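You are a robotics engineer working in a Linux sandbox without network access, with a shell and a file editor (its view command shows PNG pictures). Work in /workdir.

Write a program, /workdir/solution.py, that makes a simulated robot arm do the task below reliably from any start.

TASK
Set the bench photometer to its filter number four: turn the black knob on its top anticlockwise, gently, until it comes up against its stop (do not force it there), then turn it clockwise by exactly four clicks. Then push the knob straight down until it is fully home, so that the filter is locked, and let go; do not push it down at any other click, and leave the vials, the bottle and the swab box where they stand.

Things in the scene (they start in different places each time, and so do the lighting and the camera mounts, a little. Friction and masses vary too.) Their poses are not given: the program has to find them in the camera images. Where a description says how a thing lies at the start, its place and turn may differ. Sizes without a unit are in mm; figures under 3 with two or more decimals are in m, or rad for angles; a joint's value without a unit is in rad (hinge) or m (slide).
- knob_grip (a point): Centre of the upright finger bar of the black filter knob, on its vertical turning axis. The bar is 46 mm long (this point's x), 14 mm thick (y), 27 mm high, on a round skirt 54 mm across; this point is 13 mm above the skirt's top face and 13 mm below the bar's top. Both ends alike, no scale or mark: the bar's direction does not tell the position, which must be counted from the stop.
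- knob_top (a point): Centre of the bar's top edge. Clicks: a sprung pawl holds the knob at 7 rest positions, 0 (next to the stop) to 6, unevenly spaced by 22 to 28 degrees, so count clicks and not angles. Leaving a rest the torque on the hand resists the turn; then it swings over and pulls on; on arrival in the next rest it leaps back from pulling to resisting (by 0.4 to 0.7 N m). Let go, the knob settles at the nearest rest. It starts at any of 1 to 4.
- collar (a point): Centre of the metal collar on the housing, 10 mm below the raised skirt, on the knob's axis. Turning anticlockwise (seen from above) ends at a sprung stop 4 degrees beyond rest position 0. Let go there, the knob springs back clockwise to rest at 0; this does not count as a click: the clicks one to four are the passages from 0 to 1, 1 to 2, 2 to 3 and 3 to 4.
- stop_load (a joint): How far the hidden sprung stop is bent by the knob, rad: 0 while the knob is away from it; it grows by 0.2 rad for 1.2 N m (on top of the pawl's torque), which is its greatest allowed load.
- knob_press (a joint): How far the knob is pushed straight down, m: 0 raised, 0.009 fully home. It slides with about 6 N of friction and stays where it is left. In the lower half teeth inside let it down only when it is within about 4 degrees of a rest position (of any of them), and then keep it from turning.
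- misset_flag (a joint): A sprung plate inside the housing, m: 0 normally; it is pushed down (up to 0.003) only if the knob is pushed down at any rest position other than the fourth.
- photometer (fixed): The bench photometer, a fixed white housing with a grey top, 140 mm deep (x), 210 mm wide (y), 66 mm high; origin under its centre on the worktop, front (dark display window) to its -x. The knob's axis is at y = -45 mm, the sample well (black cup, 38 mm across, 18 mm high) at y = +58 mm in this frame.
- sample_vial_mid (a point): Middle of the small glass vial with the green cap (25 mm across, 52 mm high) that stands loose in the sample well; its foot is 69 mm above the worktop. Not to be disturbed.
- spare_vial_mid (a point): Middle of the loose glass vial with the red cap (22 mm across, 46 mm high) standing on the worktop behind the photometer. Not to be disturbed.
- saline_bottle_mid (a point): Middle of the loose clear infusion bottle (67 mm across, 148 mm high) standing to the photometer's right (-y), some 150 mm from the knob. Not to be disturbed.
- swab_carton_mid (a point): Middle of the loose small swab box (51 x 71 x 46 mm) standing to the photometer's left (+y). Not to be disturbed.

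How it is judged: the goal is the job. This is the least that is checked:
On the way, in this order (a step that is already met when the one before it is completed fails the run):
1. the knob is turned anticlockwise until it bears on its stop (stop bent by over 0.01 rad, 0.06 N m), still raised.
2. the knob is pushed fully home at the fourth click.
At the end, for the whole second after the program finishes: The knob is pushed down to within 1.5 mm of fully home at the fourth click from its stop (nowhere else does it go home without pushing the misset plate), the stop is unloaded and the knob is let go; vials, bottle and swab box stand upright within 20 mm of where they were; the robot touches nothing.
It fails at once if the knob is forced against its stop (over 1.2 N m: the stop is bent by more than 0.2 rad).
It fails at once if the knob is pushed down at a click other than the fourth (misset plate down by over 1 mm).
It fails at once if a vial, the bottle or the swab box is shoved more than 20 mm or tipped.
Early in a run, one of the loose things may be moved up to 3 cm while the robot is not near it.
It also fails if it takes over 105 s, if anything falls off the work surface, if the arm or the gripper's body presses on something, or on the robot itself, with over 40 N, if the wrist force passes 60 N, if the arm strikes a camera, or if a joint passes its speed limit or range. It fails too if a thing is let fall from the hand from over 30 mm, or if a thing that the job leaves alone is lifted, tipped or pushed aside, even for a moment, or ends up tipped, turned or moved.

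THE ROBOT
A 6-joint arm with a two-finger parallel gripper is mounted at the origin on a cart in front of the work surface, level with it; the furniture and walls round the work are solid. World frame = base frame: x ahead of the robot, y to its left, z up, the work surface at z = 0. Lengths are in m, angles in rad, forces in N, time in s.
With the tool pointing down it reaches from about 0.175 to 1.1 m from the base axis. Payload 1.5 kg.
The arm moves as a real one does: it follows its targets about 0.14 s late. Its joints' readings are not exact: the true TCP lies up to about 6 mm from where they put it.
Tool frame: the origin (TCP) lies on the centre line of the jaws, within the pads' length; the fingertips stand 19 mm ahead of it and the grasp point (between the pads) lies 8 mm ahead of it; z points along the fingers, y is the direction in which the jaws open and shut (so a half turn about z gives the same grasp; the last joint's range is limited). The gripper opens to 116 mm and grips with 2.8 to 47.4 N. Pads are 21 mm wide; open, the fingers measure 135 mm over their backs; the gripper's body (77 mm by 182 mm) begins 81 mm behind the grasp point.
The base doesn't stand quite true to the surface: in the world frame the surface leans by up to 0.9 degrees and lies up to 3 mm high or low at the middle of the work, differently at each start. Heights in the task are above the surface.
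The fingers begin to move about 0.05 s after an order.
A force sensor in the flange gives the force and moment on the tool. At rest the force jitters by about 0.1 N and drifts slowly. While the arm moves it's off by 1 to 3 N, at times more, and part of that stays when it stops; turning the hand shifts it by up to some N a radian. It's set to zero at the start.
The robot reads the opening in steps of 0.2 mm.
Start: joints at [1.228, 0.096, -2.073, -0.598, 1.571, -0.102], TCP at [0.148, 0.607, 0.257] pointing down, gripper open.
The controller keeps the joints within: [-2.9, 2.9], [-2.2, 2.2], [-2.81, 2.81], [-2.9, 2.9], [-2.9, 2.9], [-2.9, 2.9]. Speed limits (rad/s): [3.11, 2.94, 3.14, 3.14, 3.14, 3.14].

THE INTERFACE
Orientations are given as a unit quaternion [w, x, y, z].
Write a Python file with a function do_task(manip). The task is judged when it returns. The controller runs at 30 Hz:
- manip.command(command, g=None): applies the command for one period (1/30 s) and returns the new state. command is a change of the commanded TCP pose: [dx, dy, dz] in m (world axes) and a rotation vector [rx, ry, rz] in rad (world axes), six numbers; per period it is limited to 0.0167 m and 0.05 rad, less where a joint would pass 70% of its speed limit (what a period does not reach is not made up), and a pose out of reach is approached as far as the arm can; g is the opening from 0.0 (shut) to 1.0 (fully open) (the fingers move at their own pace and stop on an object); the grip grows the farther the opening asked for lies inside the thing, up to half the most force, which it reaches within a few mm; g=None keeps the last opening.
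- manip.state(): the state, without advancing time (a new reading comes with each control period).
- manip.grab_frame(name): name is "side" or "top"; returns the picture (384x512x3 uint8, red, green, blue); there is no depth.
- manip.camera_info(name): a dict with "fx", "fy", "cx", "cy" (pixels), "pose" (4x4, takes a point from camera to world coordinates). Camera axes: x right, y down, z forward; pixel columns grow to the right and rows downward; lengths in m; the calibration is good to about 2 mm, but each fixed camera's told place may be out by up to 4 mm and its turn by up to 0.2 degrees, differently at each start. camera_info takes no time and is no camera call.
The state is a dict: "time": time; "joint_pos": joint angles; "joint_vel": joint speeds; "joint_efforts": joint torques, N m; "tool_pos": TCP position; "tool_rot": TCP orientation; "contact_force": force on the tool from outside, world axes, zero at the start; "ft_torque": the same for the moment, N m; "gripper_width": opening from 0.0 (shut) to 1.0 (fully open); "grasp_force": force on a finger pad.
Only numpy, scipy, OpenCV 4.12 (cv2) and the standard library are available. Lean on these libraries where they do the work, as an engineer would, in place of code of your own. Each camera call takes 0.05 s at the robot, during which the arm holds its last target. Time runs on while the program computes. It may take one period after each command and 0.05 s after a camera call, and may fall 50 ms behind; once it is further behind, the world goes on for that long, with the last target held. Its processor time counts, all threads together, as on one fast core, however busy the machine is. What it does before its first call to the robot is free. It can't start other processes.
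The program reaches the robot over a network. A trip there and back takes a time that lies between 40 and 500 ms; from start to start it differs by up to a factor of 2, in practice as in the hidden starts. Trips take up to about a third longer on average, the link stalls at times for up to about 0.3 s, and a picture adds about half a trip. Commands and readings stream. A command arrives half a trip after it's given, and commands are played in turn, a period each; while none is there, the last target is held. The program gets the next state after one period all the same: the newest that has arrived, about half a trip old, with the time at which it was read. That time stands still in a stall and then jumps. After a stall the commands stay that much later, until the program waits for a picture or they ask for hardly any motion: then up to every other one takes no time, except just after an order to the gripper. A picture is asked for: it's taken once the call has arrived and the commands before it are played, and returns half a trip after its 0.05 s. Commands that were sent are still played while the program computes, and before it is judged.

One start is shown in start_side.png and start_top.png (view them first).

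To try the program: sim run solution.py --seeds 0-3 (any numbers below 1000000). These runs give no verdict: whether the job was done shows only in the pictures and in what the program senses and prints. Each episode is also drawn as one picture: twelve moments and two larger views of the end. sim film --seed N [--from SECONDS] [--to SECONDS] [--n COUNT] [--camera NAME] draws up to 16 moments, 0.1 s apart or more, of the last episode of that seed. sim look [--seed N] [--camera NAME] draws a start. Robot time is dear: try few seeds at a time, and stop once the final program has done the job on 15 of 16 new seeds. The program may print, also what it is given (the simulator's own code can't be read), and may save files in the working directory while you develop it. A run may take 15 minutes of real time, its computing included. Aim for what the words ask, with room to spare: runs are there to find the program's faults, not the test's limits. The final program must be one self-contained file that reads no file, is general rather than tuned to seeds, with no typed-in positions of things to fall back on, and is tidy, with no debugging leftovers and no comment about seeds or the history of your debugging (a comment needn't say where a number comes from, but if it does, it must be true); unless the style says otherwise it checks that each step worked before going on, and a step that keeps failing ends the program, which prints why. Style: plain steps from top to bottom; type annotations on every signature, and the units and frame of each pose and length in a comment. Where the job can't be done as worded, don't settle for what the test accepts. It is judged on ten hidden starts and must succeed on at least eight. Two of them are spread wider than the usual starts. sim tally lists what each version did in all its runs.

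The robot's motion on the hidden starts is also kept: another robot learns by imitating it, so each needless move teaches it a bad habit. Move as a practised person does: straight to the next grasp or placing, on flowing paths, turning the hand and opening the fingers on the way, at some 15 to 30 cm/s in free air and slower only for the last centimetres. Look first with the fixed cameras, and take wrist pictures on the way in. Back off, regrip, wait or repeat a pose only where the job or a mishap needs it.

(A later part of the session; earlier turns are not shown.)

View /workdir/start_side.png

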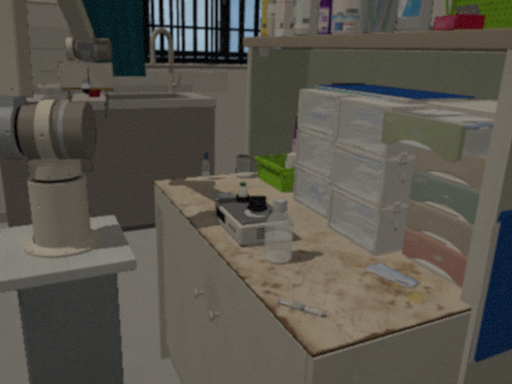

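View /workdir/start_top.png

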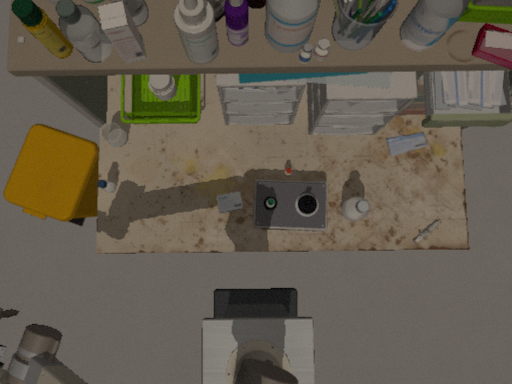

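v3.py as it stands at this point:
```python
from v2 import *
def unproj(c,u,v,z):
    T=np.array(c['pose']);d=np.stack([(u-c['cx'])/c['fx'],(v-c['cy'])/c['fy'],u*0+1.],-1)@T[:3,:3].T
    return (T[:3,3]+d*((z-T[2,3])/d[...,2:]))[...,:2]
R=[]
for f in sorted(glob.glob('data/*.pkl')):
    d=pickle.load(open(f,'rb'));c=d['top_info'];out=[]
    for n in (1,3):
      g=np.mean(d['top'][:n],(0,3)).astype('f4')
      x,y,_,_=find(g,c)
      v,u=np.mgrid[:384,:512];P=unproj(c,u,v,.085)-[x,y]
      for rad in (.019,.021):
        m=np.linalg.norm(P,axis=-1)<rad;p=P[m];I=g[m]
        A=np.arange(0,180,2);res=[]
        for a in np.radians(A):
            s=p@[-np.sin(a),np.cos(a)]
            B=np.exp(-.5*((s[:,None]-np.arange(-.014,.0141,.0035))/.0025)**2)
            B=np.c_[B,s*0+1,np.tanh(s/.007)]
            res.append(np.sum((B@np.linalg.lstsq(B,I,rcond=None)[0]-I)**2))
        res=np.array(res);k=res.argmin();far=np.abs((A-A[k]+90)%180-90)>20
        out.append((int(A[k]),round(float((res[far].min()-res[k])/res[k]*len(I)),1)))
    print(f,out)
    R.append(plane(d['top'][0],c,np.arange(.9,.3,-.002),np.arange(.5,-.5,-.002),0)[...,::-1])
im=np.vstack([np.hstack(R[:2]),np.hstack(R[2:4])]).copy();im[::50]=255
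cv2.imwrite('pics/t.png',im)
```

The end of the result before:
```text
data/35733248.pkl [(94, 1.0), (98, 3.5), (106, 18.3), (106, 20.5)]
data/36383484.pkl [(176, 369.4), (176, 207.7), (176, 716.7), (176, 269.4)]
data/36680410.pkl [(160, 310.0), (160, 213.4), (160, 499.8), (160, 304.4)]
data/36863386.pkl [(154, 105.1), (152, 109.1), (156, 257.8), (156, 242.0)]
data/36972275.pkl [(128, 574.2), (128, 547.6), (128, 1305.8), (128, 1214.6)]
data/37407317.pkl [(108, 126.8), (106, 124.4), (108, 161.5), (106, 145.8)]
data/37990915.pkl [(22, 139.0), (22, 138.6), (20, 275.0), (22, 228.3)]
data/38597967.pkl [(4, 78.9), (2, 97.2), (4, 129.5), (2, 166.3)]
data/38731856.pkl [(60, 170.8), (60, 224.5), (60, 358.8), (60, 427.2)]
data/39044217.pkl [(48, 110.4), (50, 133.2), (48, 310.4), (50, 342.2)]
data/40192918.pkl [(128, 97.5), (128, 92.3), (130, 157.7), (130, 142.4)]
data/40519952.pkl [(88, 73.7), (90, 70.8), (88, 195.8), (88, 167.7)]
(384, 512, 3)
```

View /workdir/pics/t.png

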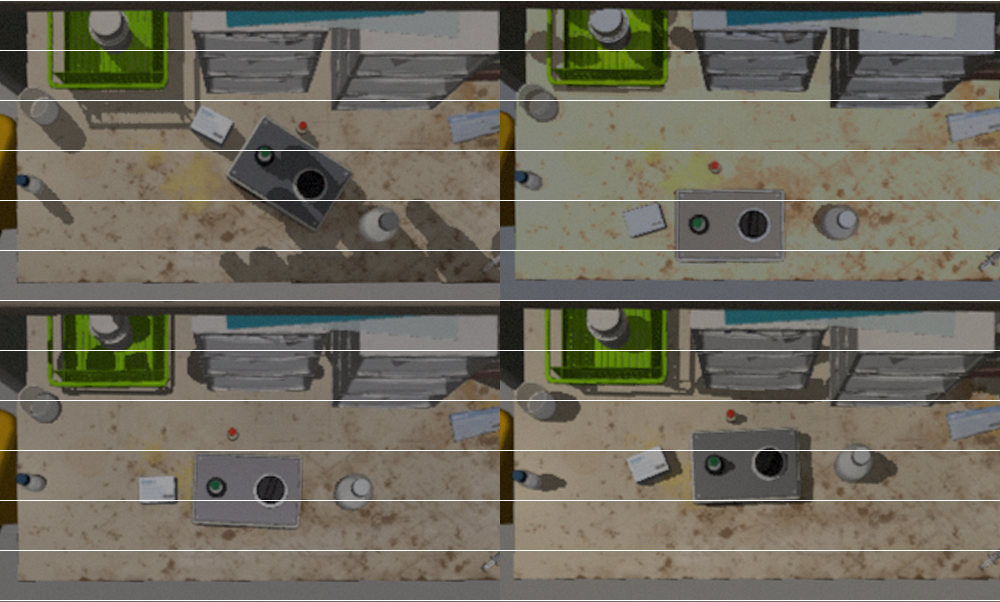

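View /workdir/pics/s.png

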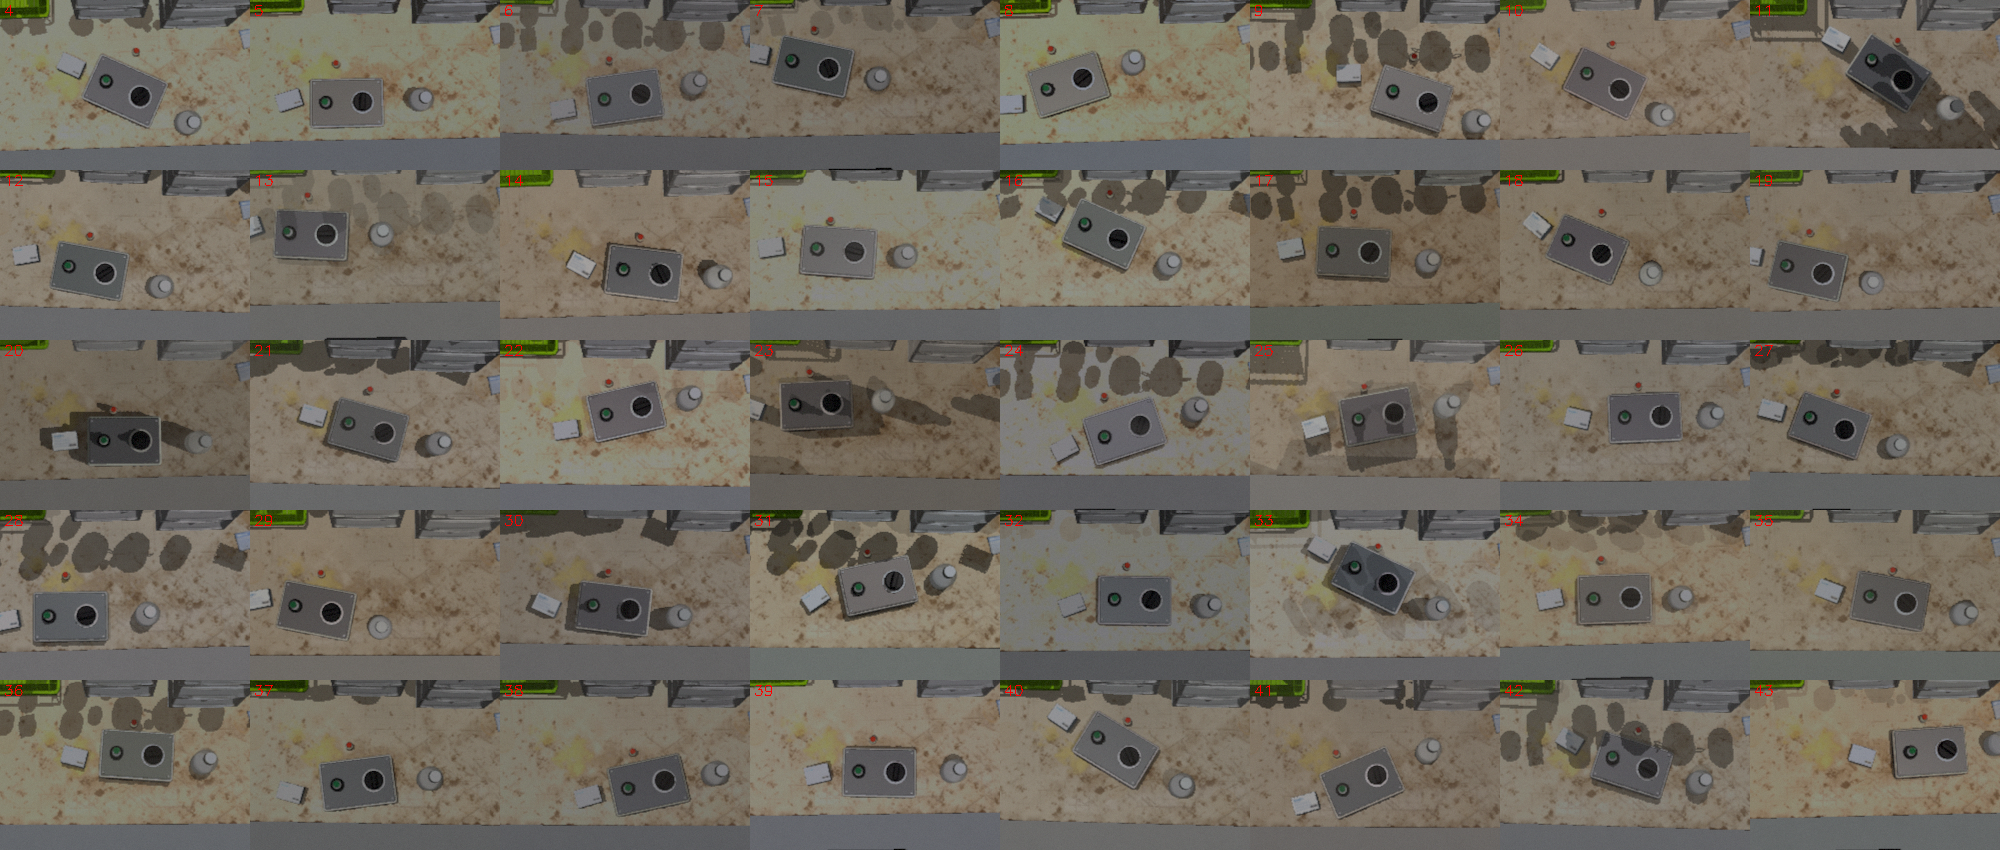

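```bash
cd /workdir; cat > exp.py <<'E'
import numpy as np, cv2
from scipy.spatial.transform import Rotation as Ro
E
sed -n '2,/return xs/p' v2.py >> exp.py; sed -n 2,4p v3.py >> exp.py; cat >> exp.py <<'E'
def bar(g,c,x,y):
    u0,v0=proj(c,np.array([x,y,.085])).astype(int)
    v,u=np.mgrid[v0-15:v0+15,u0-15:u0+15];P=unproj(c,u,v,.085)-[x,y]
    m=np.linalg.norm(P,axis=-1)<.02;p=P[m];I=g[v[m],u[m]];A=np.radians(np.arange(0,180,2));res=[]
    for a in A:
        s=p@[-np.sin(a),np.cos(a)]
        B=np.c_[np.exp(-.5*((s[:,None]-np.arange(-.014,.0141,.0035))/.0025)**2),s*0+1,np.tanh(s/.007)]
        res.append(np.sum((B@np.linalg.lstsq(B,I,rcond=None)[0]-I)**2))
    return A[np.argmin(res)]
def yawof(s):
    R=Ro.from_quat(np.roll(s['tool_rot'],-1)).as_matrix();return np.arctan2(R[1,0],R[0,0])
def do_task(m):
    c=m.camera_info('top');g=np.mean([m.grab_frame('top') for _ in range(2)],(0,3)).astype('f4')
    x,y,_,_=find(g,c);a=(bar(g,c,x,y)+1.85)%np.pi-1.85;print(x,y,np.degrees(a))
    s=m.state();cmd=np.r_[s['tool_pos'],yawof(s)];L=[]
    def step(t,g=None):
        nonlocal s,cmd
        d=t-cmd;s=m.command([*d[:3],0,0,d[3]],g);cmd=t.copy()
        L.append([s['time'],*cmd,*s['tool_pos'],yawof(s),*s['contact_force'],*s['ft_torque'],s['gripper_width']*116,s['grasp_force'],s['joint_pos'][5]])
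    def move(t,T,g=None):
        c0=cmd.copy()
        for u in np.linspace(0,1,int(T*30)):step(c0+(np.array(t)-c0)*(3*u*u-2*u**3),g)
    move([x,y,.19,a],3.5,.45);move([x,y,.113,a],1.5);move(cmd,.6)
    F0=np.mean(L[-5:],0)[9:12];M0=np.mean(L[-5:],0)[14]
    def adm(): return np.r_[np.clip((s['contact_force']-F0)[:2]*2e-5,-3e-4,3e-4),0,0]
    for w in np.r_[np.linspace(45,5,120),[5]*15]: step(cmd+adm(),w/116)
    for i in range(500):
        step(cmd+adm()+[0,0,0,np.radians(10)/30],0.)
        if s['ft_torque'][2]-M0<-.6 or abs(s['joint_pos'][5])>2.8 or s['gripper_width']*116>17:break
    for i in range(10):step(cmd+adm())
    for i in range(170):step(cmd+adm()-[0,0,0,np.radians(20)/30])
    for i in range(70):step(cmd+adm()+[0,0,0,np.radians(10)/30])
    move(cmd,.7,.45)
    np.save('/workdir/data/log_%d.npy'%(c['pose'][0][3]*1e8),L)
E
cat > plot.py <<'E'
import numpy as np,cv2,sys
def panel(x,ys,name,W=1500,H=190):
    im=np.full((H,W,3),255,'u1');lo=min(y.min() for y in ys);hi=max(y.max() for y in ys)+1e-9
    X=lambda v:60+(v-x.min())/np.ptp(x)*(W-70);Y=lambda v:H-18-(v-lo)/(hi-lo)*(H-26)
    def ticks(a,b,n):
        r=(b-a)/n;e=10**np.floor(np.log10(r));s=min([k*e for k in(1,2,5,10) if k*e>=r]);return np.arange(np.ceil(a/s)*s,b,s)
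    for v in ticks(lo,hi,H//25):cv2.line(im,(60,int(Y(v))),(W,int(Y(v))),(220,)*3);cv2.putText(im,'%g'%round(v,4),(2,int(Y(v))+4),0,.4,(0,0,0))
    for v in ticks(x.min(),x.max(),W//50):cv2.line(im,(int(X(v)),0),(int(X(v)),H-15),(220,)*3);cv2.putText(im,'%g'%round(v,4),(int(X(v))-8,H-3),0,.4,(0,0,0))
    for y,c in zip(ys,[(0,0,255),(0,150,0),(255,0,0)]):cv2.polylines(im,[np.c_[X(x),Y(y)].astype('i4')],False,c,1,cv2.LINE_AA)
    cv2.putText(im,name,(70,14),0,.5,(0,0,0));return im
if __name__=='__main__':
    L=np.load(sys.argv[1]);L=L[L[:,3]<.135];t=L[:,0]
    if len(sys.argv)>2:L=L[(t>float(sys.argv[2]))&(t<float(sys.argv[3]))];t=L[:,0]
    cv2.imwrite('pics/p.png',np.vstack([panel(t,np.degrees(L[:,[4,8]]).T,'yaw'),panel(t,((L[:,5:8]-L[len(L)//2,5:8])*1e3).clip(-15,15).T,'pos'),panel(t,L[:,9:12].T,'F'),panel(t,[L[:,14]],'Mz'),panel(t,[L[:,15].clip(0,30),L[:,16]],'w,grip'),panel(np.degrees(L[:,8]),[L[:,14]],'Mz/yaw',H=300)]))
E
sim run exp.py --seeds 0; python3 plot.py data/log_38597967.npy
```

View /workdir/pics/p.png

```text
seed 0: ran (29.43 s)
  peaks (forces smoothed over 0.04 s; joint_speed as a share of its limit): {'wrist_N': 18.45, 'joint_speed': 0.24}
  printed:
    0.5440000000000003 -0.0459999999999996 4.000000000000005
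seed 0 drawn, picture: /workdir/pics/film_13_0.png
1 run
```

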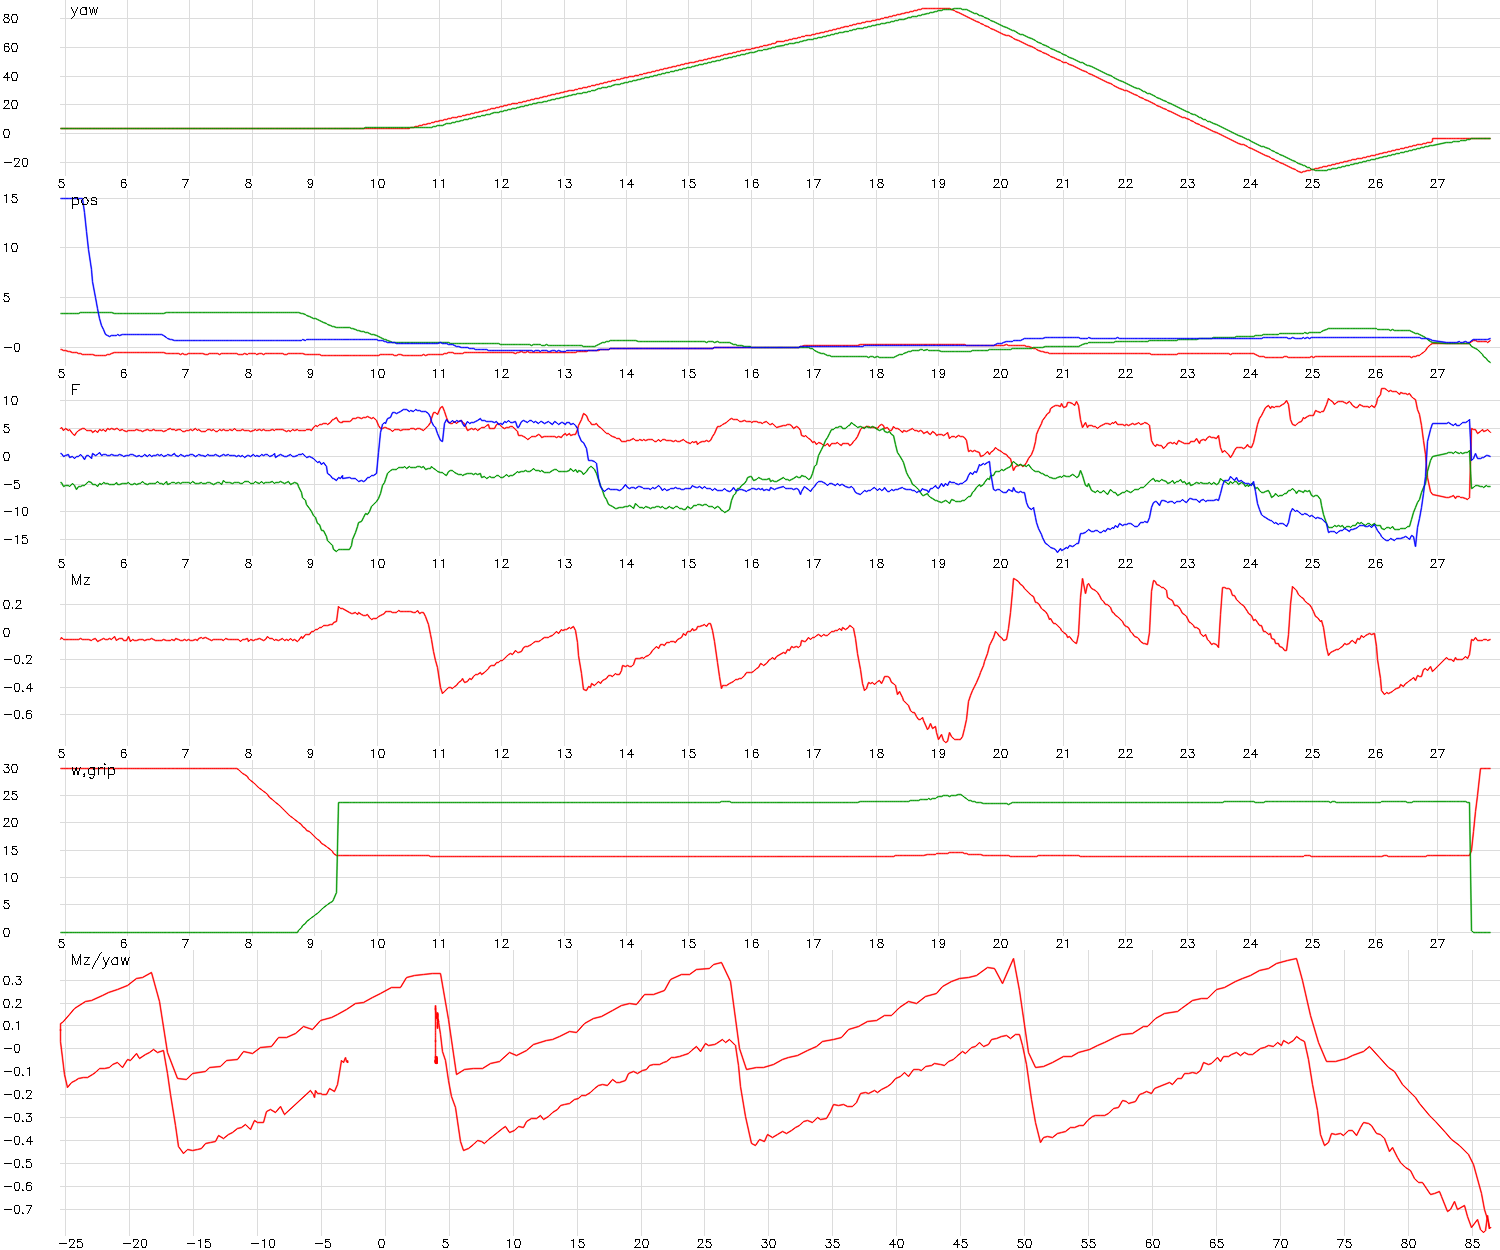

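```bash
cd /workdir; cat > p2.py <<'E'
from plot import *
L=np.load(sys.argv[1]);A=L;L=L[L[:,7]<.117];t=L[:,0]
cv2.imwrite('pics/p.png',np.vstack([p for i in range(3) for p in (panel(t,L[:,[1+i,5+i]].T*1e3,'xyz'[i]+' cmd,meas'),panel(t,[L[:,9+i]],'F',H=130))]+[panel(t,L[:,12:14].T,'Mxy'),panel(A[:200,0],A[:200,9:12].T,'F approach')]))
E
python3 p2.py data/log_38597967.npy
```

View /workdir/pics/p.png

View /workdir/pics/film_13_0.png

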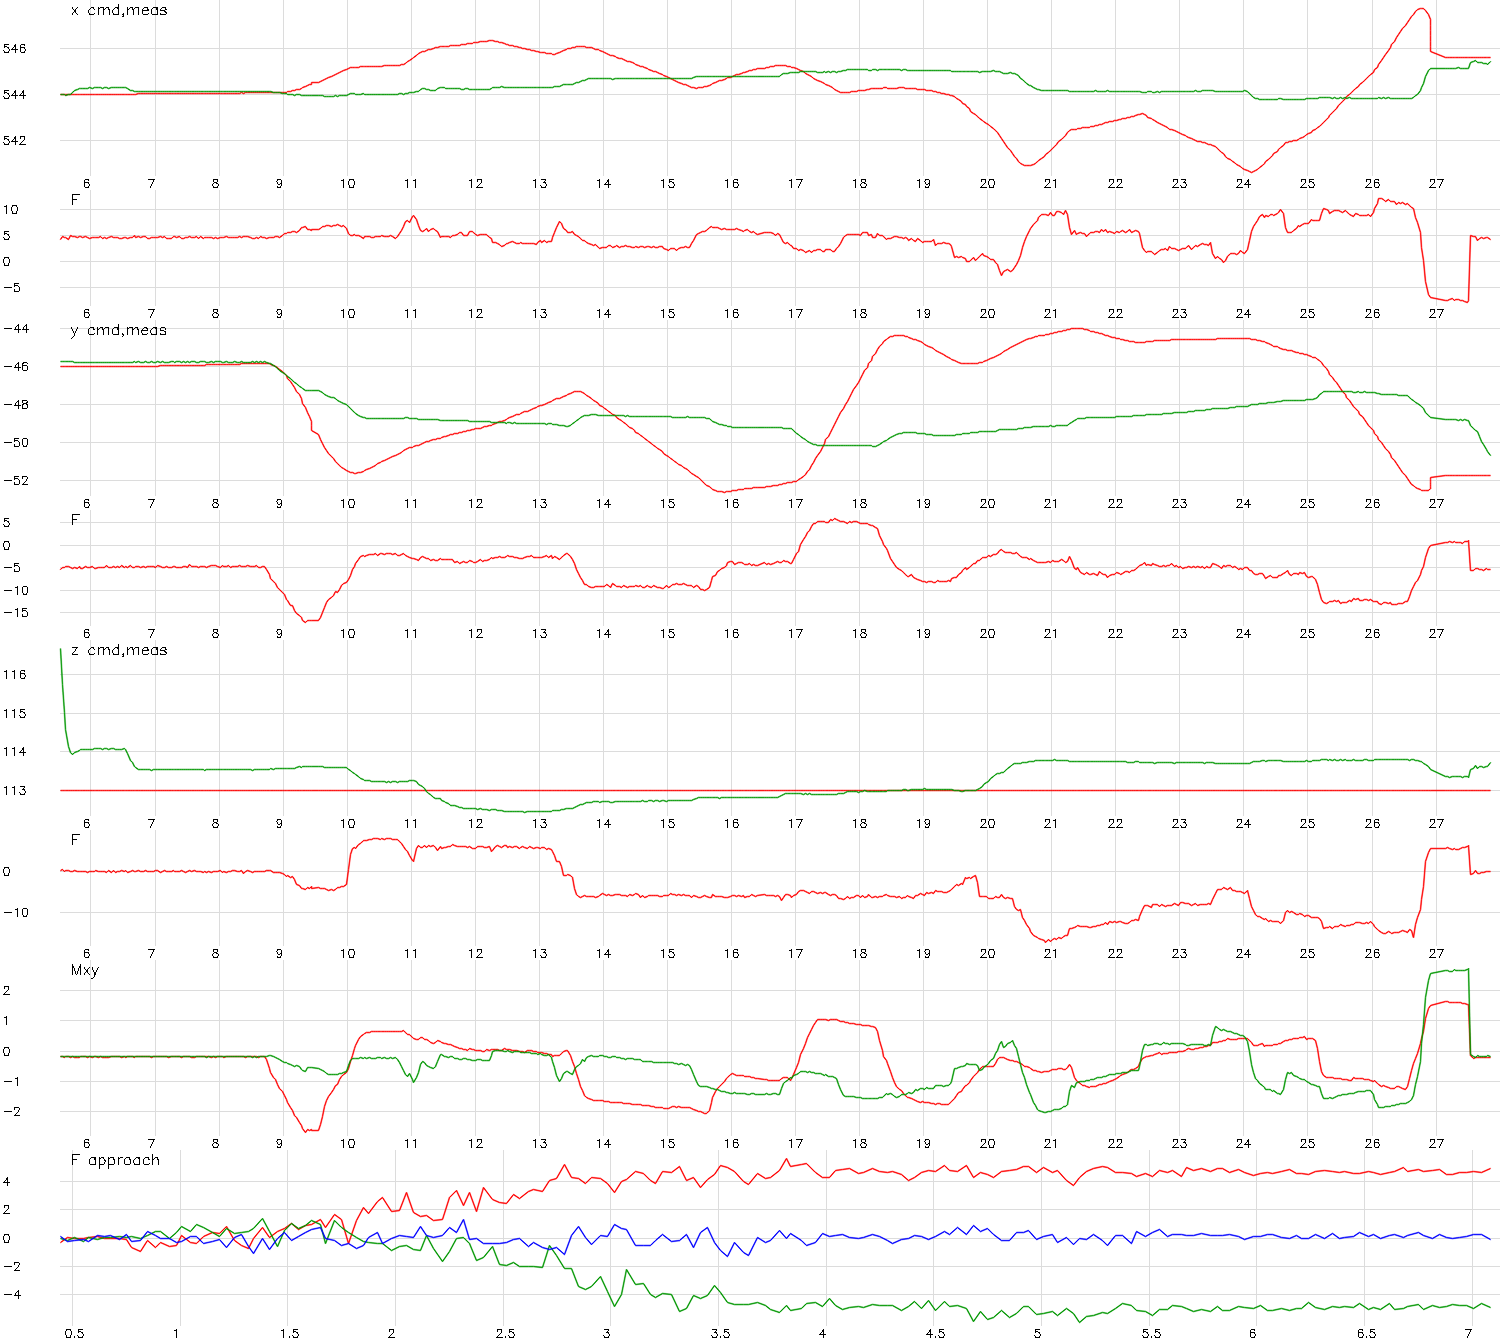

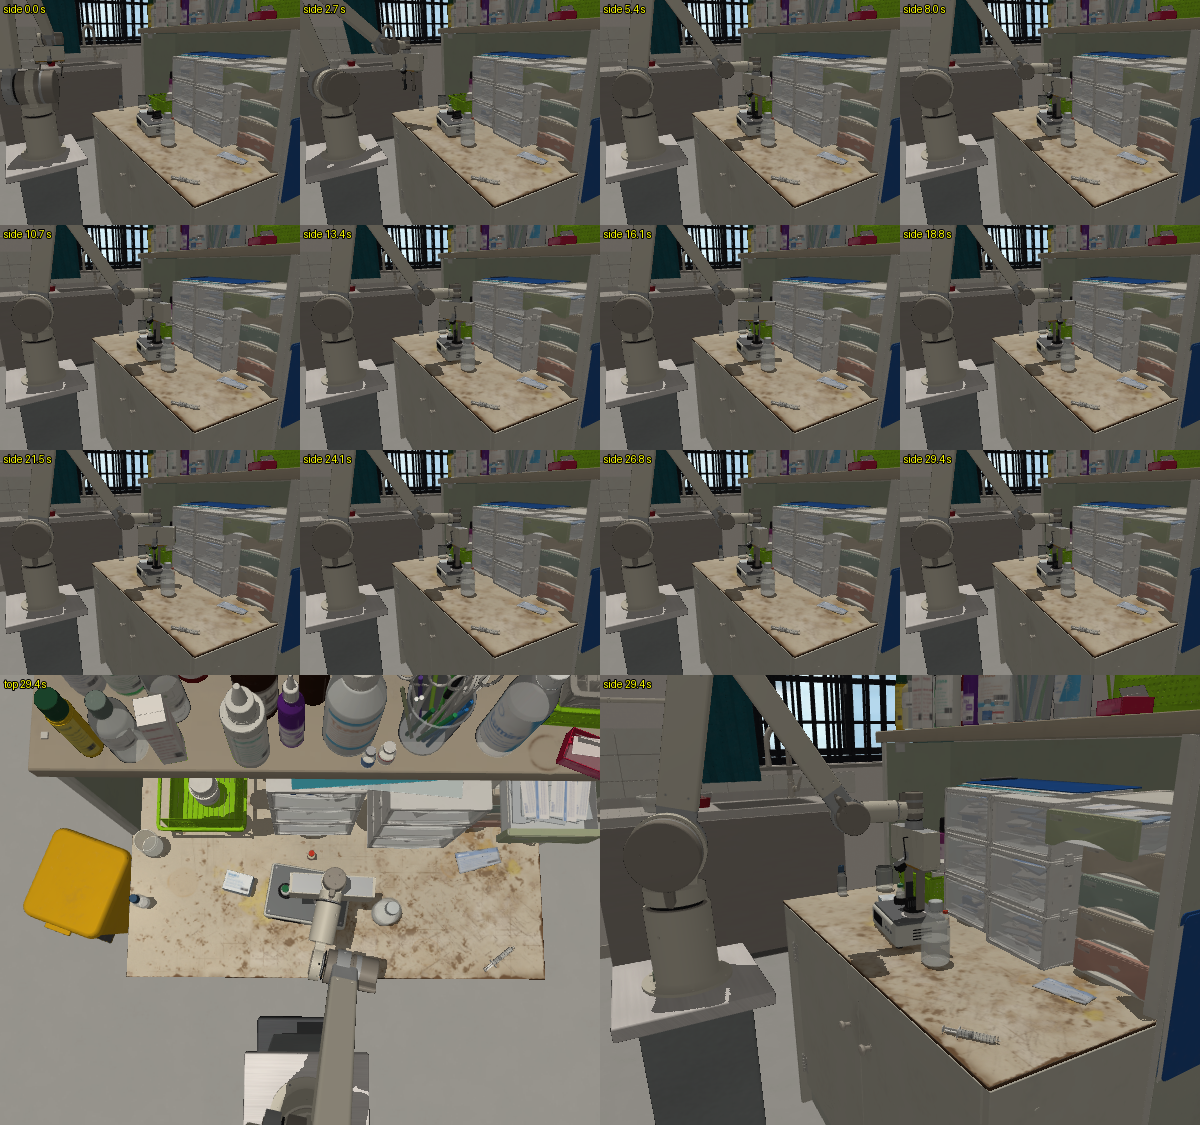

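```bash
cd /workdir; cat > solution.py <<'E'
"""Set the photometer to filter four: find the knob, turn it to its stop, count four clicks, push it home.

Units are m, rad, s, N and N m. Positions and forces are in the world (base) frame unless a comment says
otherwise. The tool points down throughout, so a pose is [x, y, z, yaw] of the TCP, where yaw is the angle of
the tool's x axis about world z (anticlockwise seen from above, not wrapped). The knob's rest positions are
given as the yaw of the hand that holds it there.
"""
from collections import deque
from typing import Any

import cv2
import numpy as np
from scipy.optimize import least_squares
from scipy.spatial.transform import Rotation

DEG = np.pi / 180  # rad
ANTICLOCKWISE, CLOCKWISE = 1, -1  # sign of the change of yaw

# The robot.
PERIOD = 1 / 30  # s
FULL_OPENING = 0.116  # m between the pads
WRIST_LIMIT = 2.88  # rad, usable range of the last joint to either side
SENSOR_TO_PADS = 0.22  # m along tool z
MAX_FORCE = 45.0  # N, the job is given up above this

# The knob.
SKIRT_RADIUS = 0.027  # m
SKIRT_Z = 0.083  # m above the worktop, top face of the raised skirt
BAR_THICKNESS = 0.014  # m
CLICK_SPAN = (22 * DEG, 28 * DEG)  # rad between neighbouring rests, least and most
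PAWL_FALL = 0.017 / DEG  # N m/rad by which even a weak pawl's resistance falls after a rest
CLICKS_WANTED = 4

# Handling.
GRIP_Z = SKIRT_Z + 0.030  # m, TCP height that leaves the fingertips 11 mm above the skirt
APPROACH_OPENING = 0.052  # m, clears the bar's sides
WIDE_OPENING = 0.078  # m, clears the bar whichever way it lies
SEEK_RATE, COUNT_RATE, FEEL_RATE = 20 * DEG, 27 * DEG, 9 * DEG  # rad/s
MAX_LEAD = 10 * DEG  # rad by which the commanded yaw may run ahead of the newest reading
CLICK_LEAP = 0.24  # N m of sudden resistance that mark the arrival in a rest
STOP_TORQUE = 0.20  # N m on top of the pawl's that mark the stop
HOME_FORCE = 16.0  # N, well above the friction of the knob's slide
HOME_TRAVEL = 0.0075  # m, least travel of the hand that counts as pushed home


class StepFailed(Exception):
    """A step did not work; the message says why."""


def wrap(angle: Any, period: float) -> Any:
    """The angle or angles (rad) brought within half a period (rad) of zero."""
    return (angle + period / 2) % period - period / 2


# ---------------------------------------------------------------- seeing

def project(camera: dict, xy: np.ndarray) -> np.ndarray:
    """Pixels (..., 2) of world points xy (..., 2; m) at the height of the skirt."""
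    pose = np.asarray(camera["pose"])
    world = np.concatenate([xy, np.full_like(xy[..., :1], SKIRT_Z)], axis=-1)
    seen = (world - pose[:3, 3]) @ pose[:3, :3]  # m, camera frame
    return seen[..., :2] / seen[..., 2:] * [camera["fx"], camera["fy"]] + [camera["cx"], camera["cy"]]


def brightness(grey: np.ndarray, camera: dict, xy: np.ndarray) -> np.ndarray:
    """Log brightness of the picture at world points xy (rows, columns, 2; m) at the height of the skirt."""
    pixels = project(camera, xy).astype(np.float32)
    return np.log(cv2.remap(grey, pixels, None, cv2.INTER_LINEAR, borderMode=cv2.BORDER_REPLICATE) + 8)


def grid(xs: np.ndarray, ys: np.ndarray) -> np.ndarray:
    """All pairs of xs and ys, shaped (len(xs), len(ys), 2)."""
    return np.stack(np.meshgrid(xs, ys, indexing="ij"), axis=-1)


def find_axis(grey: np.ndarray, camera: dict) -> tuple[np.ndarray, float]:
    """World xy (m) of the skirt-sized disc that is darkest against all its surround, and its log contrast."""
    cell = 0.003  # m
    area = grid(np.arange(0.28, 0.76, cell), np.arange(-0.45, 0.45, cell))  # m, the worktop before the robot
    view = brightness(grey, camera, area)
    dx, dy = np.mgrid[-12:13, -12:13] * cell  # m from a candidate centre
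    radius, bearing = np.hypot(dx, dy), np.arctan2(dy, dx)
    contrasts = []
    for middle in np.arange(0, 360, 45) * DEG:
        sector = np.abs(wrap(bearing - middle, 2 * np.pi)) < 30 * DEG
        skirt = sector & (radius < SKIRT_RADIUS - 0.002)
        collar = sector & (np.abs(radius - SKIRT_RADIUS - 0.0045) < 0.003)
        contrasts.append(cv2.filter2D(view, -1, collar / collar.sum() - skirt / skirt.sum()))
    score = np.min(contrasts, axis=0)
    rough = area[np.unravel_index(score.argmax(), score.shape)]

    # Refine with a circle through the steepest rise of brightness along each ray.
    angles = np.arange(0, 360, 6) * DEG
    rays = np.column_stack([np.cos(angles), np.sin(angles)])
    radii = SKIRT_RADIUS + np.linspace(-0.007, 0.007, 57)  # m
    profiles = cv2.blur(brightness(grey, camera, rough + rays[:, None] * radii[:, None]), (9, 1))
    rim = rough + rays * radii[np.gradient(profiles, axis=1).argmax(axis=1), None]
    circle = least_squares(lambda c: np.linalg.norm(rim - c[:2], axis=1) - c[2], [*rough, SKIRT_RADIUS],
                           loss="soft_l1", f_scale=0.0007)
    return circle.x[:2], float(score.max())


def find_bar(grey: np.ndarray, camera: dict, axis: np.ndarray) -> tuple[float, float]:
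    """World yaw (rad) of the bar on the knob at axis (world xy, m), and its lead in chi-square over other yaws.

    The bar is black on black: it runs in the direction along which the knob's faint shading is constant.
    """
    centre = project(camera, axis)
    pixels_per_m = (project(camera, axis + 0.01 * np.eye(2)) - centre) / 0.01
    pixels = grid(np.arange(-12, 13), np.arange(-12, 13)).reshape(-1, 2) + centre.round().astype(int)
    offsets = (pixels - centre) @ np.linalg.inv(pixels_per_m)  # m from the axis, world axes
    inside = np.linalg.norm(offsets, axis=1) < 0.75 * SKIRT_RADIUS
    shades = grey[pixels[inside, 1], pixels[inside, 0]]
    stripes = np.linspace(-BAR_THICKNESS, BAR_THICKNESS, 9)  # m across the bar
    yaws = np.arange(0, 180, 2) * DEG
    misfit = np.empty(len(yaws))
    for i, yaw in enumerate(yaws):
        across = offsets[inside] @ [-np.sin(yaw), np.cos(yaw)]  # m
        basis = np.column_stack([np.exp(-0.5 * ((across[:, None] - stripes) / 0.0025) ** 2),
                                 np.tanh(2 * across / BAR_THICKNESS), np.ones_like(across)])
        misfit[i] = np.sum((basis @ np.linalg.lstsq(basis, shades, rcond=None)[0] - shades) ** 2)
    best = misfit.argmin()
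    rival = misfit[np.abs(wrap(yaws - yaws[best], np.pi)) > 20 * DEG].min()
    return float(yaws[best]), float(len(shades) * (rival / misfit[best] - 1))


def locate_knob(manip: Any) -> tuple[np.ndarray, float, bool]:
    """The knob's axis (world xy, m), its bar's world yaw (rad), and whether that yaw was clearly seen.

    In poor light, more pictures are averaged until the bar stands out of the noise.
    """
    camera = manip.camera_info("top")
    total = np.float32(0)
    for count in range(1, 13):
        total = total + manip.grab_frame("top").mean(axis=2, dtype=np.float32)
        axis, contrast = find_axis(total / count, camera)
        yaw, lead = find_bar(total / count, camera, axis)
        knob_seen, bar_seen = contrast > 0.25, lead > 35
        if knob_seen and bar_seen:
            break
    if not knob_seen:
        raise StepFailed("the top camera does not show the knob")
    return axis, yaw, bar_seen


# ---------------------------------------------------------------- the arm

class Arm:
    """The commanded pose and the newest readings."""

    def __init__(self, manip: Any) -> None:
        self.manip = manip
        self.recent = deque(maxlen=5)  # raw [force (N), moment (N m)], world axes
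        self.bias = np.zeros(6)  # the same for the free hand
        self.pose = np.zeros(4)  # measured
        self.read(manip.state())
        self.target = self.pose.copy()  # commanded

    def read(self, state: dict) -> None:
        """Take in a state of the robot."""
        tool_x = Rotation.from_quat(np.roll(state["tool_rot"], -1)).apply([1, 0, 0])
        self.yaw = self.pose[3] + wrap(np.arctan2(tool_x[1], tool_x[0]) - self.pose[3], 2 * np.pi)  # rad
        self.pose = np.append(state["tool_pos"], self.yaw)
        self.wrist = state["joint_pos"][5]  # rad; falls as the yaw grows
        self.opening = state["gripper_width"] * FULL_OPENING  # m
        self.recent.append(np.concatenate([state["contact_force"], state["ft_torque"]]))
        _, _, fz, mx, my, mz = self.recent[-1] - self.bias
        # The sideways force is taken from the moments, whose zero shifts much less as the hand turns.
        self.force = np.array([-my / SENSOR_TO_PADS, mx / SENSOR_TO_PADS, fz])  # N on the pads
        self.torque = mz  # N m on the hand about world z

    def tare(self) -> None:
        """Take the latest readings as those of a free hand."""
        self.bias = np.mean(self.recent, axis=0)

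    def step(self, change: np.ndarray, opening: float | None = None) -> None:
        """Change the commanded pose for one period; opening is in m, None keeps it."""
        self.target = self.target + change
        share = None if opening is None else opening / FULL_OPENING
        self.read(self.manip.command([*change[:3], 0.0, 0.0, change[3]], share))
        if np.linalg.norm(self.force) > MAX_FORCE:
            raise StepFailed(f"the hand met a force of {np.linalg.norm(self.force):.0f} N")

    def glide(self, change: np.ndarray, duration: float) -> None:
        """Change the commanded pose smoothly within duration (s)."""
        phases = np.linspace(0, np.pi, round(duration / PERIOD) + 1)
        for share in np.diff(-np.cos(phases) / 2):
            self.step(share * change)

    def give_way(self) -> np.ndarray:
        """One period's pose change that lets the held knob guide the hand, with a light pull to keep it raised."""
        excess = self.force - np.clip(self.force, [-1.5, -1.5, -6.0], [1.5, 1.5, -1.0])  # N
        change = np.clip(0.0007 * excess, -0.01, 0.01) * PERIOD  # m
        change[2] = np.clip(self.target[2] + change[2], GRIP_Z - 0.002, GRIP_Z + 0.004) - self.target[2]
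        return np.append(change, 0.0)

    def turn(self, rate: float) -> None:
        """Turn the held knob at rate (rad/s) for one period, unless the readings have fallen behind."""
        change = self.give_way()
        if np.sign(rate) * (self.target[3] - self.yaw) < MAX_LEAD:
            change[3] = rate * PERIOD
        self.step(change)

    def turn_to(self, yaw: float) -> None:
        """Turn the held knob until the hand is at yaw (rad)."""
        for _ in range(round(3 / PERIOD)):
            self.turn(np.clip((yaw - self.target[3]) / PERIOD, -SEEK_RATE, SEEK_RATE))
            if max(abs(self.target[3] - yaw), abs(self.yaw - yaw)) < 1 * DEG:
                return
        raise StepFailed("the knob does not turn into its rest position")


# ---------------------------------------------------------------- taking hold and letting go

def reach(arm: Arm, axis: np.ndarray, bar_yaw: float, opening: float) -> None:
    """Sweep down astride the bar at axis (world xy, m) and bar_yaw (rad), with the jaws at opening (m)."""
    start = arm.target.copy()
    # Of the two grasps half a turn apart, take the one that leaves the wrist most room for the turns to come.
    swing = np.arctan2(axis[1], axis[0]) - np.arctan2(start[1], start[0])  # rad, of the base
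    roomiest = start[3] + swing + arm.wrist - 18 * DEG  # rad, world yaw
    goal = np.array([*axis, GRIP_Z, roomiest + wrap(bar_yaw - roomiest, np.pi)])
    above = goal + [0, 0, 0.11, 0]  # bends the path over the vials and makes it end vertically
    u = np.linspace(0, 1, 600)[:, None]
    path = above + (1 - u) ** 3 * (start - above) + u ** 3 * (goal - above)

    lengths = np.linalg.norm(np.diff(path[:, :3], axis=0), axis=1)  # m
    done = np.cumsum(lengths) - lengths / 2  # m
    left = lengths.sum() - done  # m
    speeds = np.min([np.sqrt(1.2 * done), 0.03 + 2 * left, np.sqrt(0.4 * left)], axis=0).clip(max=0.28)  # m/s
    times = np.append(0, np.cumsum(lengths / speeds))  # s
    for now in np.arange(PERIOD, times[-1] + PERIOD, PERIOD):
        arm.step(np.array([np.interp(now, times, column) for column in path.T]) - arm.target, opening)


def close_on_bar(arm: Arm) -> None:
    """Close the jaws until one touches, then shift the hand so that they meet on the bar's centre plane."""
    still = np.zeros(4)
    across = np.array([-np.sin(arm.target[3]), np.cos(arm.target[3])])  # world xy, the way the jaws move
    openings = np.arange(arm.opening, 0.0, -0.03 * PERIOD)  # m
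    for opening in openings[:10]:
        arm.step(still, opening)
    arm.tare()
    for opening in openings[10:]:
        arm.step(still, opening)
        push = arm.force[:2] @ across  # N
        gap = max(arm.opening - BAR_THICKNESS, 0.0)  # m
        if abs(push) > 2.5:
            shift = np.append(np.sign(push) * across * gap / 2, [0, 0])
            periods = 3 + round(gap / (0.04 * PERIOD))
            for narrower in np.linspace(BAR_THICKNESS + gap, BAR_THICKNESS, periods):
                arm.step(shift / periods, min(opening, narrower + 0.003))
            break
        if gap < 0.001:
            break
    for _ in range(round(0.35 / PERIOD)):
        arm.step(arm.give_way(), 0.0)


def let_go(arm: Arm, opening: float, clear_at: float) -> None:
    """Open the jaws to opening (m), holding still until they are clear_at (m) apart."""
    for _ in range(round(3 / PERIOD)):
        arm.step(np.zeros(4), opening)
        if arm.opening > clear_at:
            return
    raise StepFailed("the jaws do not open")


def holds_bar(arm: Arm) -> bool:
    """Whether the pads lie on the bar's flat sides."""
    return abs(arm.opening - BAR_THICKNESS) < 0.003


def grip(arm: Arm) -> None:
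    """Grip the bar; if it lies askew between the pads, square the hand to it and grip again."""
    for _ in range(4):
        close_on_bar(arm)
        for _ in range(round(0.7 / PERIOD)):
            if holds_bar(arm):
                return
            arm.step(arm.give_way())
        if arm.opening < BAR_THICKNESS:
            raise StepFailed("the jaws closed without meeting the bar")
        # The opening (m) at which the pads jam tells how far askew the bar is, the torque tells which way.
        skew = np.sign(arm.torque) * np.interp(arm.opening, [0.014, 0.028, 0.041, 0.047], [0, 30, 45, 75]) * DEG
        if abs(arm.wrist - skew) > WRIST_LIMIT:
            skew -= np.sign(skew) * np.pi
        let_go(arm, WIDE_OPENING, WIDE_OPENING - 0.005)
        arm.glide(np.array([0, 0, 0, skew]), 0.4 + 1.2 * abs(skew))
    raise StepFailed("the bar stays askew between the jaws")


def make_room(arm: Arm, rest: float, turn: float) -> float:
    """Regrip half a turn round if the wrist cannot go turn (rad, signed) beyond rest; returns that rest's yaw."""
    if np.sign(turn) * (rest + turn - arm.yaw - arm.wrist) < WRIST_LIMIT:
        return rest
    half_turn = -np.sign(turn) * np.pi
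    arm.turn_to(rest)
    let_go(arm, WIDE_OPENING, WIDE_OPENING - 0.02)
    arm.glide(np.array([*arm.pose[:2], GRIP_Z, rest + half_turn]) - arm.target, 3.5)
    close_on_bar(arm)
    return rest + half_turn


# ---------------------------------------------------------------- turning and pushing

def turn_one_click(arm: Arm, rest: float, direction: int, rate: float, blind: float = 13 * DEG,
                   slow_from: float = np.inf) -> float:
    """Turn on from rest (yaw, rad) at rate (rad/s) until the torque leaps; returns the yaw of that next rest.

    The torque is not heeded within blind (rad) of the old rest; the turn slows at slow_from (rad) beyond it.
    """
    least = np.inf  # N m, the lowest resistance so far
    while direction * (arm.yaw - rest) < CLICK_SPAN[1] + 12 * DEG:
        last_yaw, last_resistance = arm.yaw, -direction * arm.torque
        arm.turn(direction * (rate if direction * (arm.target[3] - rest) < slow_from else FEEL_RATE))
        resistance = -direction * arm.torque  # N m
        if resistance > 1.0:
            raise StepFailed("the knob is jammed")
        if direction * (arm.yaw - rest) < blind:
            continue
        if not holds_bar(arm):
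            raise StepFailed("the bar slipped in the jaws")
        least = min(least, resistance)
        if resistance > least + CLICK_LEAP:
            return float(np.interp(least + CLICK_LEAP, [last_resistance, resistance], [last_yaw, arm.yaw]))
    raise StepFailed("no click was felt where one was due")


def bears_on_stop(arm: Arm, rest: float) -> bool:
    """Feel on anticlockwise past the rest (yaw, rad) just reached: a pawl's resistance falls, the stop's grows."""
    pawl = -arm.torque  # N m, the pawl's resistance at the rest
    while True:
        arm.turn(ANTICLOCKWISE * FEEL_RATE)
        past = arm.yaw - rest  # rad
        level = -arm.torque + PAWL_FALL * past  # N m, steady or falling as long as only the pawl resists
        if -arm.torque > 1.0:
            return True
        if past < 4 * DEG:
            pawl = max(pawl, level)
        elif level - pawl > STOP_TORQUE:
            return True
        elif past > 8 * DEG and level - pawl < 0.03 / DEG * (past - 8 * DEG):
            return False


def turn_to_stop(arm: Arm) -> float:
    """Turn anticlockwise until the knob bears on its stop; returns the yaw (rad) of rest position 0."""
    rest = arm.yaw
    blind = 3 * DEG  # short at first, since the grip may have drawn the knob off its rest
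    for _ in range(7):
        rest = make_room(arm, rest, ANTICLOCKWISE * (CLICK_SPAN[1] + 10 * DEG))
        rest = turn_one_click(arm, rest, ANTICLOCKWISE, SEEK_RATE, blind)
        if bears_on_stop(arm, rest):
            print(f"stop felt {(arm.yaw - rest) / DEG:.1f} deg beyond a rest, at {-arm.torque:.2f} N m")
            return rest
        blind = 13 * DEG
    raise StepFailed("no stop was felt in the knob's whole range")


def count_clicks(arm: Arm, rest: float) -> bool:
    """Turn clockwise from rest position 0 (yaw, rad) into the wanted one; False if the count is in doubt."""
    for click in range(1, CLICKS_WANTED + 1):
        previous = make_room(arm, rest, CLOCKWISE * (CLICK_SPAN[1] + 4 * DEG))
        slow_from = CLICK_SPAN[0] - 2 * DEG if click == CLICKS_WANTED else np.inf
        rest = turn_one_click(arm, previous, CLOCKWISE, COUNT_RATE, slow_from=slow_from)
        print(f"click {click} after {(previous - rest) / DEG:.1f} deg")
        if not CLICK_SPAN[0] - 5 * DEG < previous - rest < CLICK_SPAN[1] + 5 * DEG:
            return False
    arm.turn_to(rest)
    return True


def push_home(arm: Arm) -> None:
    """Push the held knob straight down, ever slower as the force grows, until it bottoms."""
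    top = arm.pose[2]  # m, TCP height with the knob raised
    for _ in range(round(6 / PERIOD)):
        speed = np.clip(0.0008 * (HOME_FORCE + 4 - arm.force[2]), -0.012, 0.012)  # m/s downward
        arm.step(np.array([*arm.give_way()[:2], -speed * PERIOD, 0]))
        travel = top - arm.pose[2]  # m
        if arm.force[2] > HOME_FORCE and travel > HOME_TRAVEL:
            print(f"knob home after {1000 * travel:.1f} mm, at {arm.force[2]:.0f} N")
            return
    raise StepFailed(f"the knob does not go home: {1000 * travel:.1f} mm down at {arm.force[2]:.0f} N")


def withdraw(arm: Arm) -> None:
    """Let go, and only then lift the hand clear, so that the knob stays where it is."""
    let_go(arm, APPROACH_OPENING, BAR_THICKNESS + 0.008)
    arm.glide(np.array([0, 0, 0.08, 0]), 0.8)


def do_task(manip: Any) -> None:
    """Select and lock filter four."""
    try:
        axis, bar_yaw, bar_seen = locate_knob(manip)
        arm = Arm(manip)
        reach(arm, axis, bar_yaw, APPROACH_OPENING if bar_seen else WIDE_OPENING)
        grip(arm)
        for _ in range(2):
            rest_zero = turn_to_stop(arm)
            if count_clicks(arm, rest_zero):
                break
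        else:
            raise StepFailed("the clicks could not be counted with certainty, so the knob is left raised")
        push_home(arm)
        withdraw(arm)
    except StepFailed as reason:
        print(f"giving up: {reason}")
        manip.command(np.zeros(6), WIDE_OPENING / FULL_OPENING)
E
cat > tv.py <<'E'
import solution as S,pickle,glob,cv2,numpy as np,time
c=pickle.load(open('data/38597967.pkl','rb'))['top_info'];T=[]
for s in range(4,100):
    g=cv2.imread(f'pics/L{s}.png').mean(2,dtype='f4');t=time.process_time()
    a,k=S.find_axis(g,c);y,l=S.find_bar(g,c,a);t=time.process_time()-t
    h=g.copy();u=S.project(c,a).round().astype(int);cv2.circle(h,tuple(u.tolist()),14,float(g[u[1],u[0]-17]),-1)
    o=np.linspace(.04,-.04,150);p=np.exp(S.brightness(g,c,S.grid(a[0]+o,a[1]+o)));p=np.clip((p-np.median(p[50:100,50:100]))*10+128,0,255).astype('u1')
    p=cv2.cvtColor(p,8);cv2.circle(p,(75,75),51,(0,200,0));d=np.array([-np.sin(y),-np.cos(y)])
    for q in(1,-1):cv2.line(p,tuple((75+q*45*d).astype(int).tolist()),tuple((75+q*70*d).astype(int).tolist()),(0,0,255),2)
    cv2.putText(p,f'{s} {k:.2f}/{S.find_axis(h,c)[1]:.2f} {l:.0f}',(1,12),0,.42,(255,0,0));T.append(p)
print(t);cv2.imwrite('pics/t.png',np.vstack([np.hstack(T[i:i+12]) for i in range(0,96,12)]))
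E
for s in $(seq 44 99); do p=$(sim look --seed $s --camera top | cut -d' ' -f2); mv $p pics/L$s.png; done; python3 tv.py
```

View /workdir/pics/t.png

```text
0.030218909000000238
```

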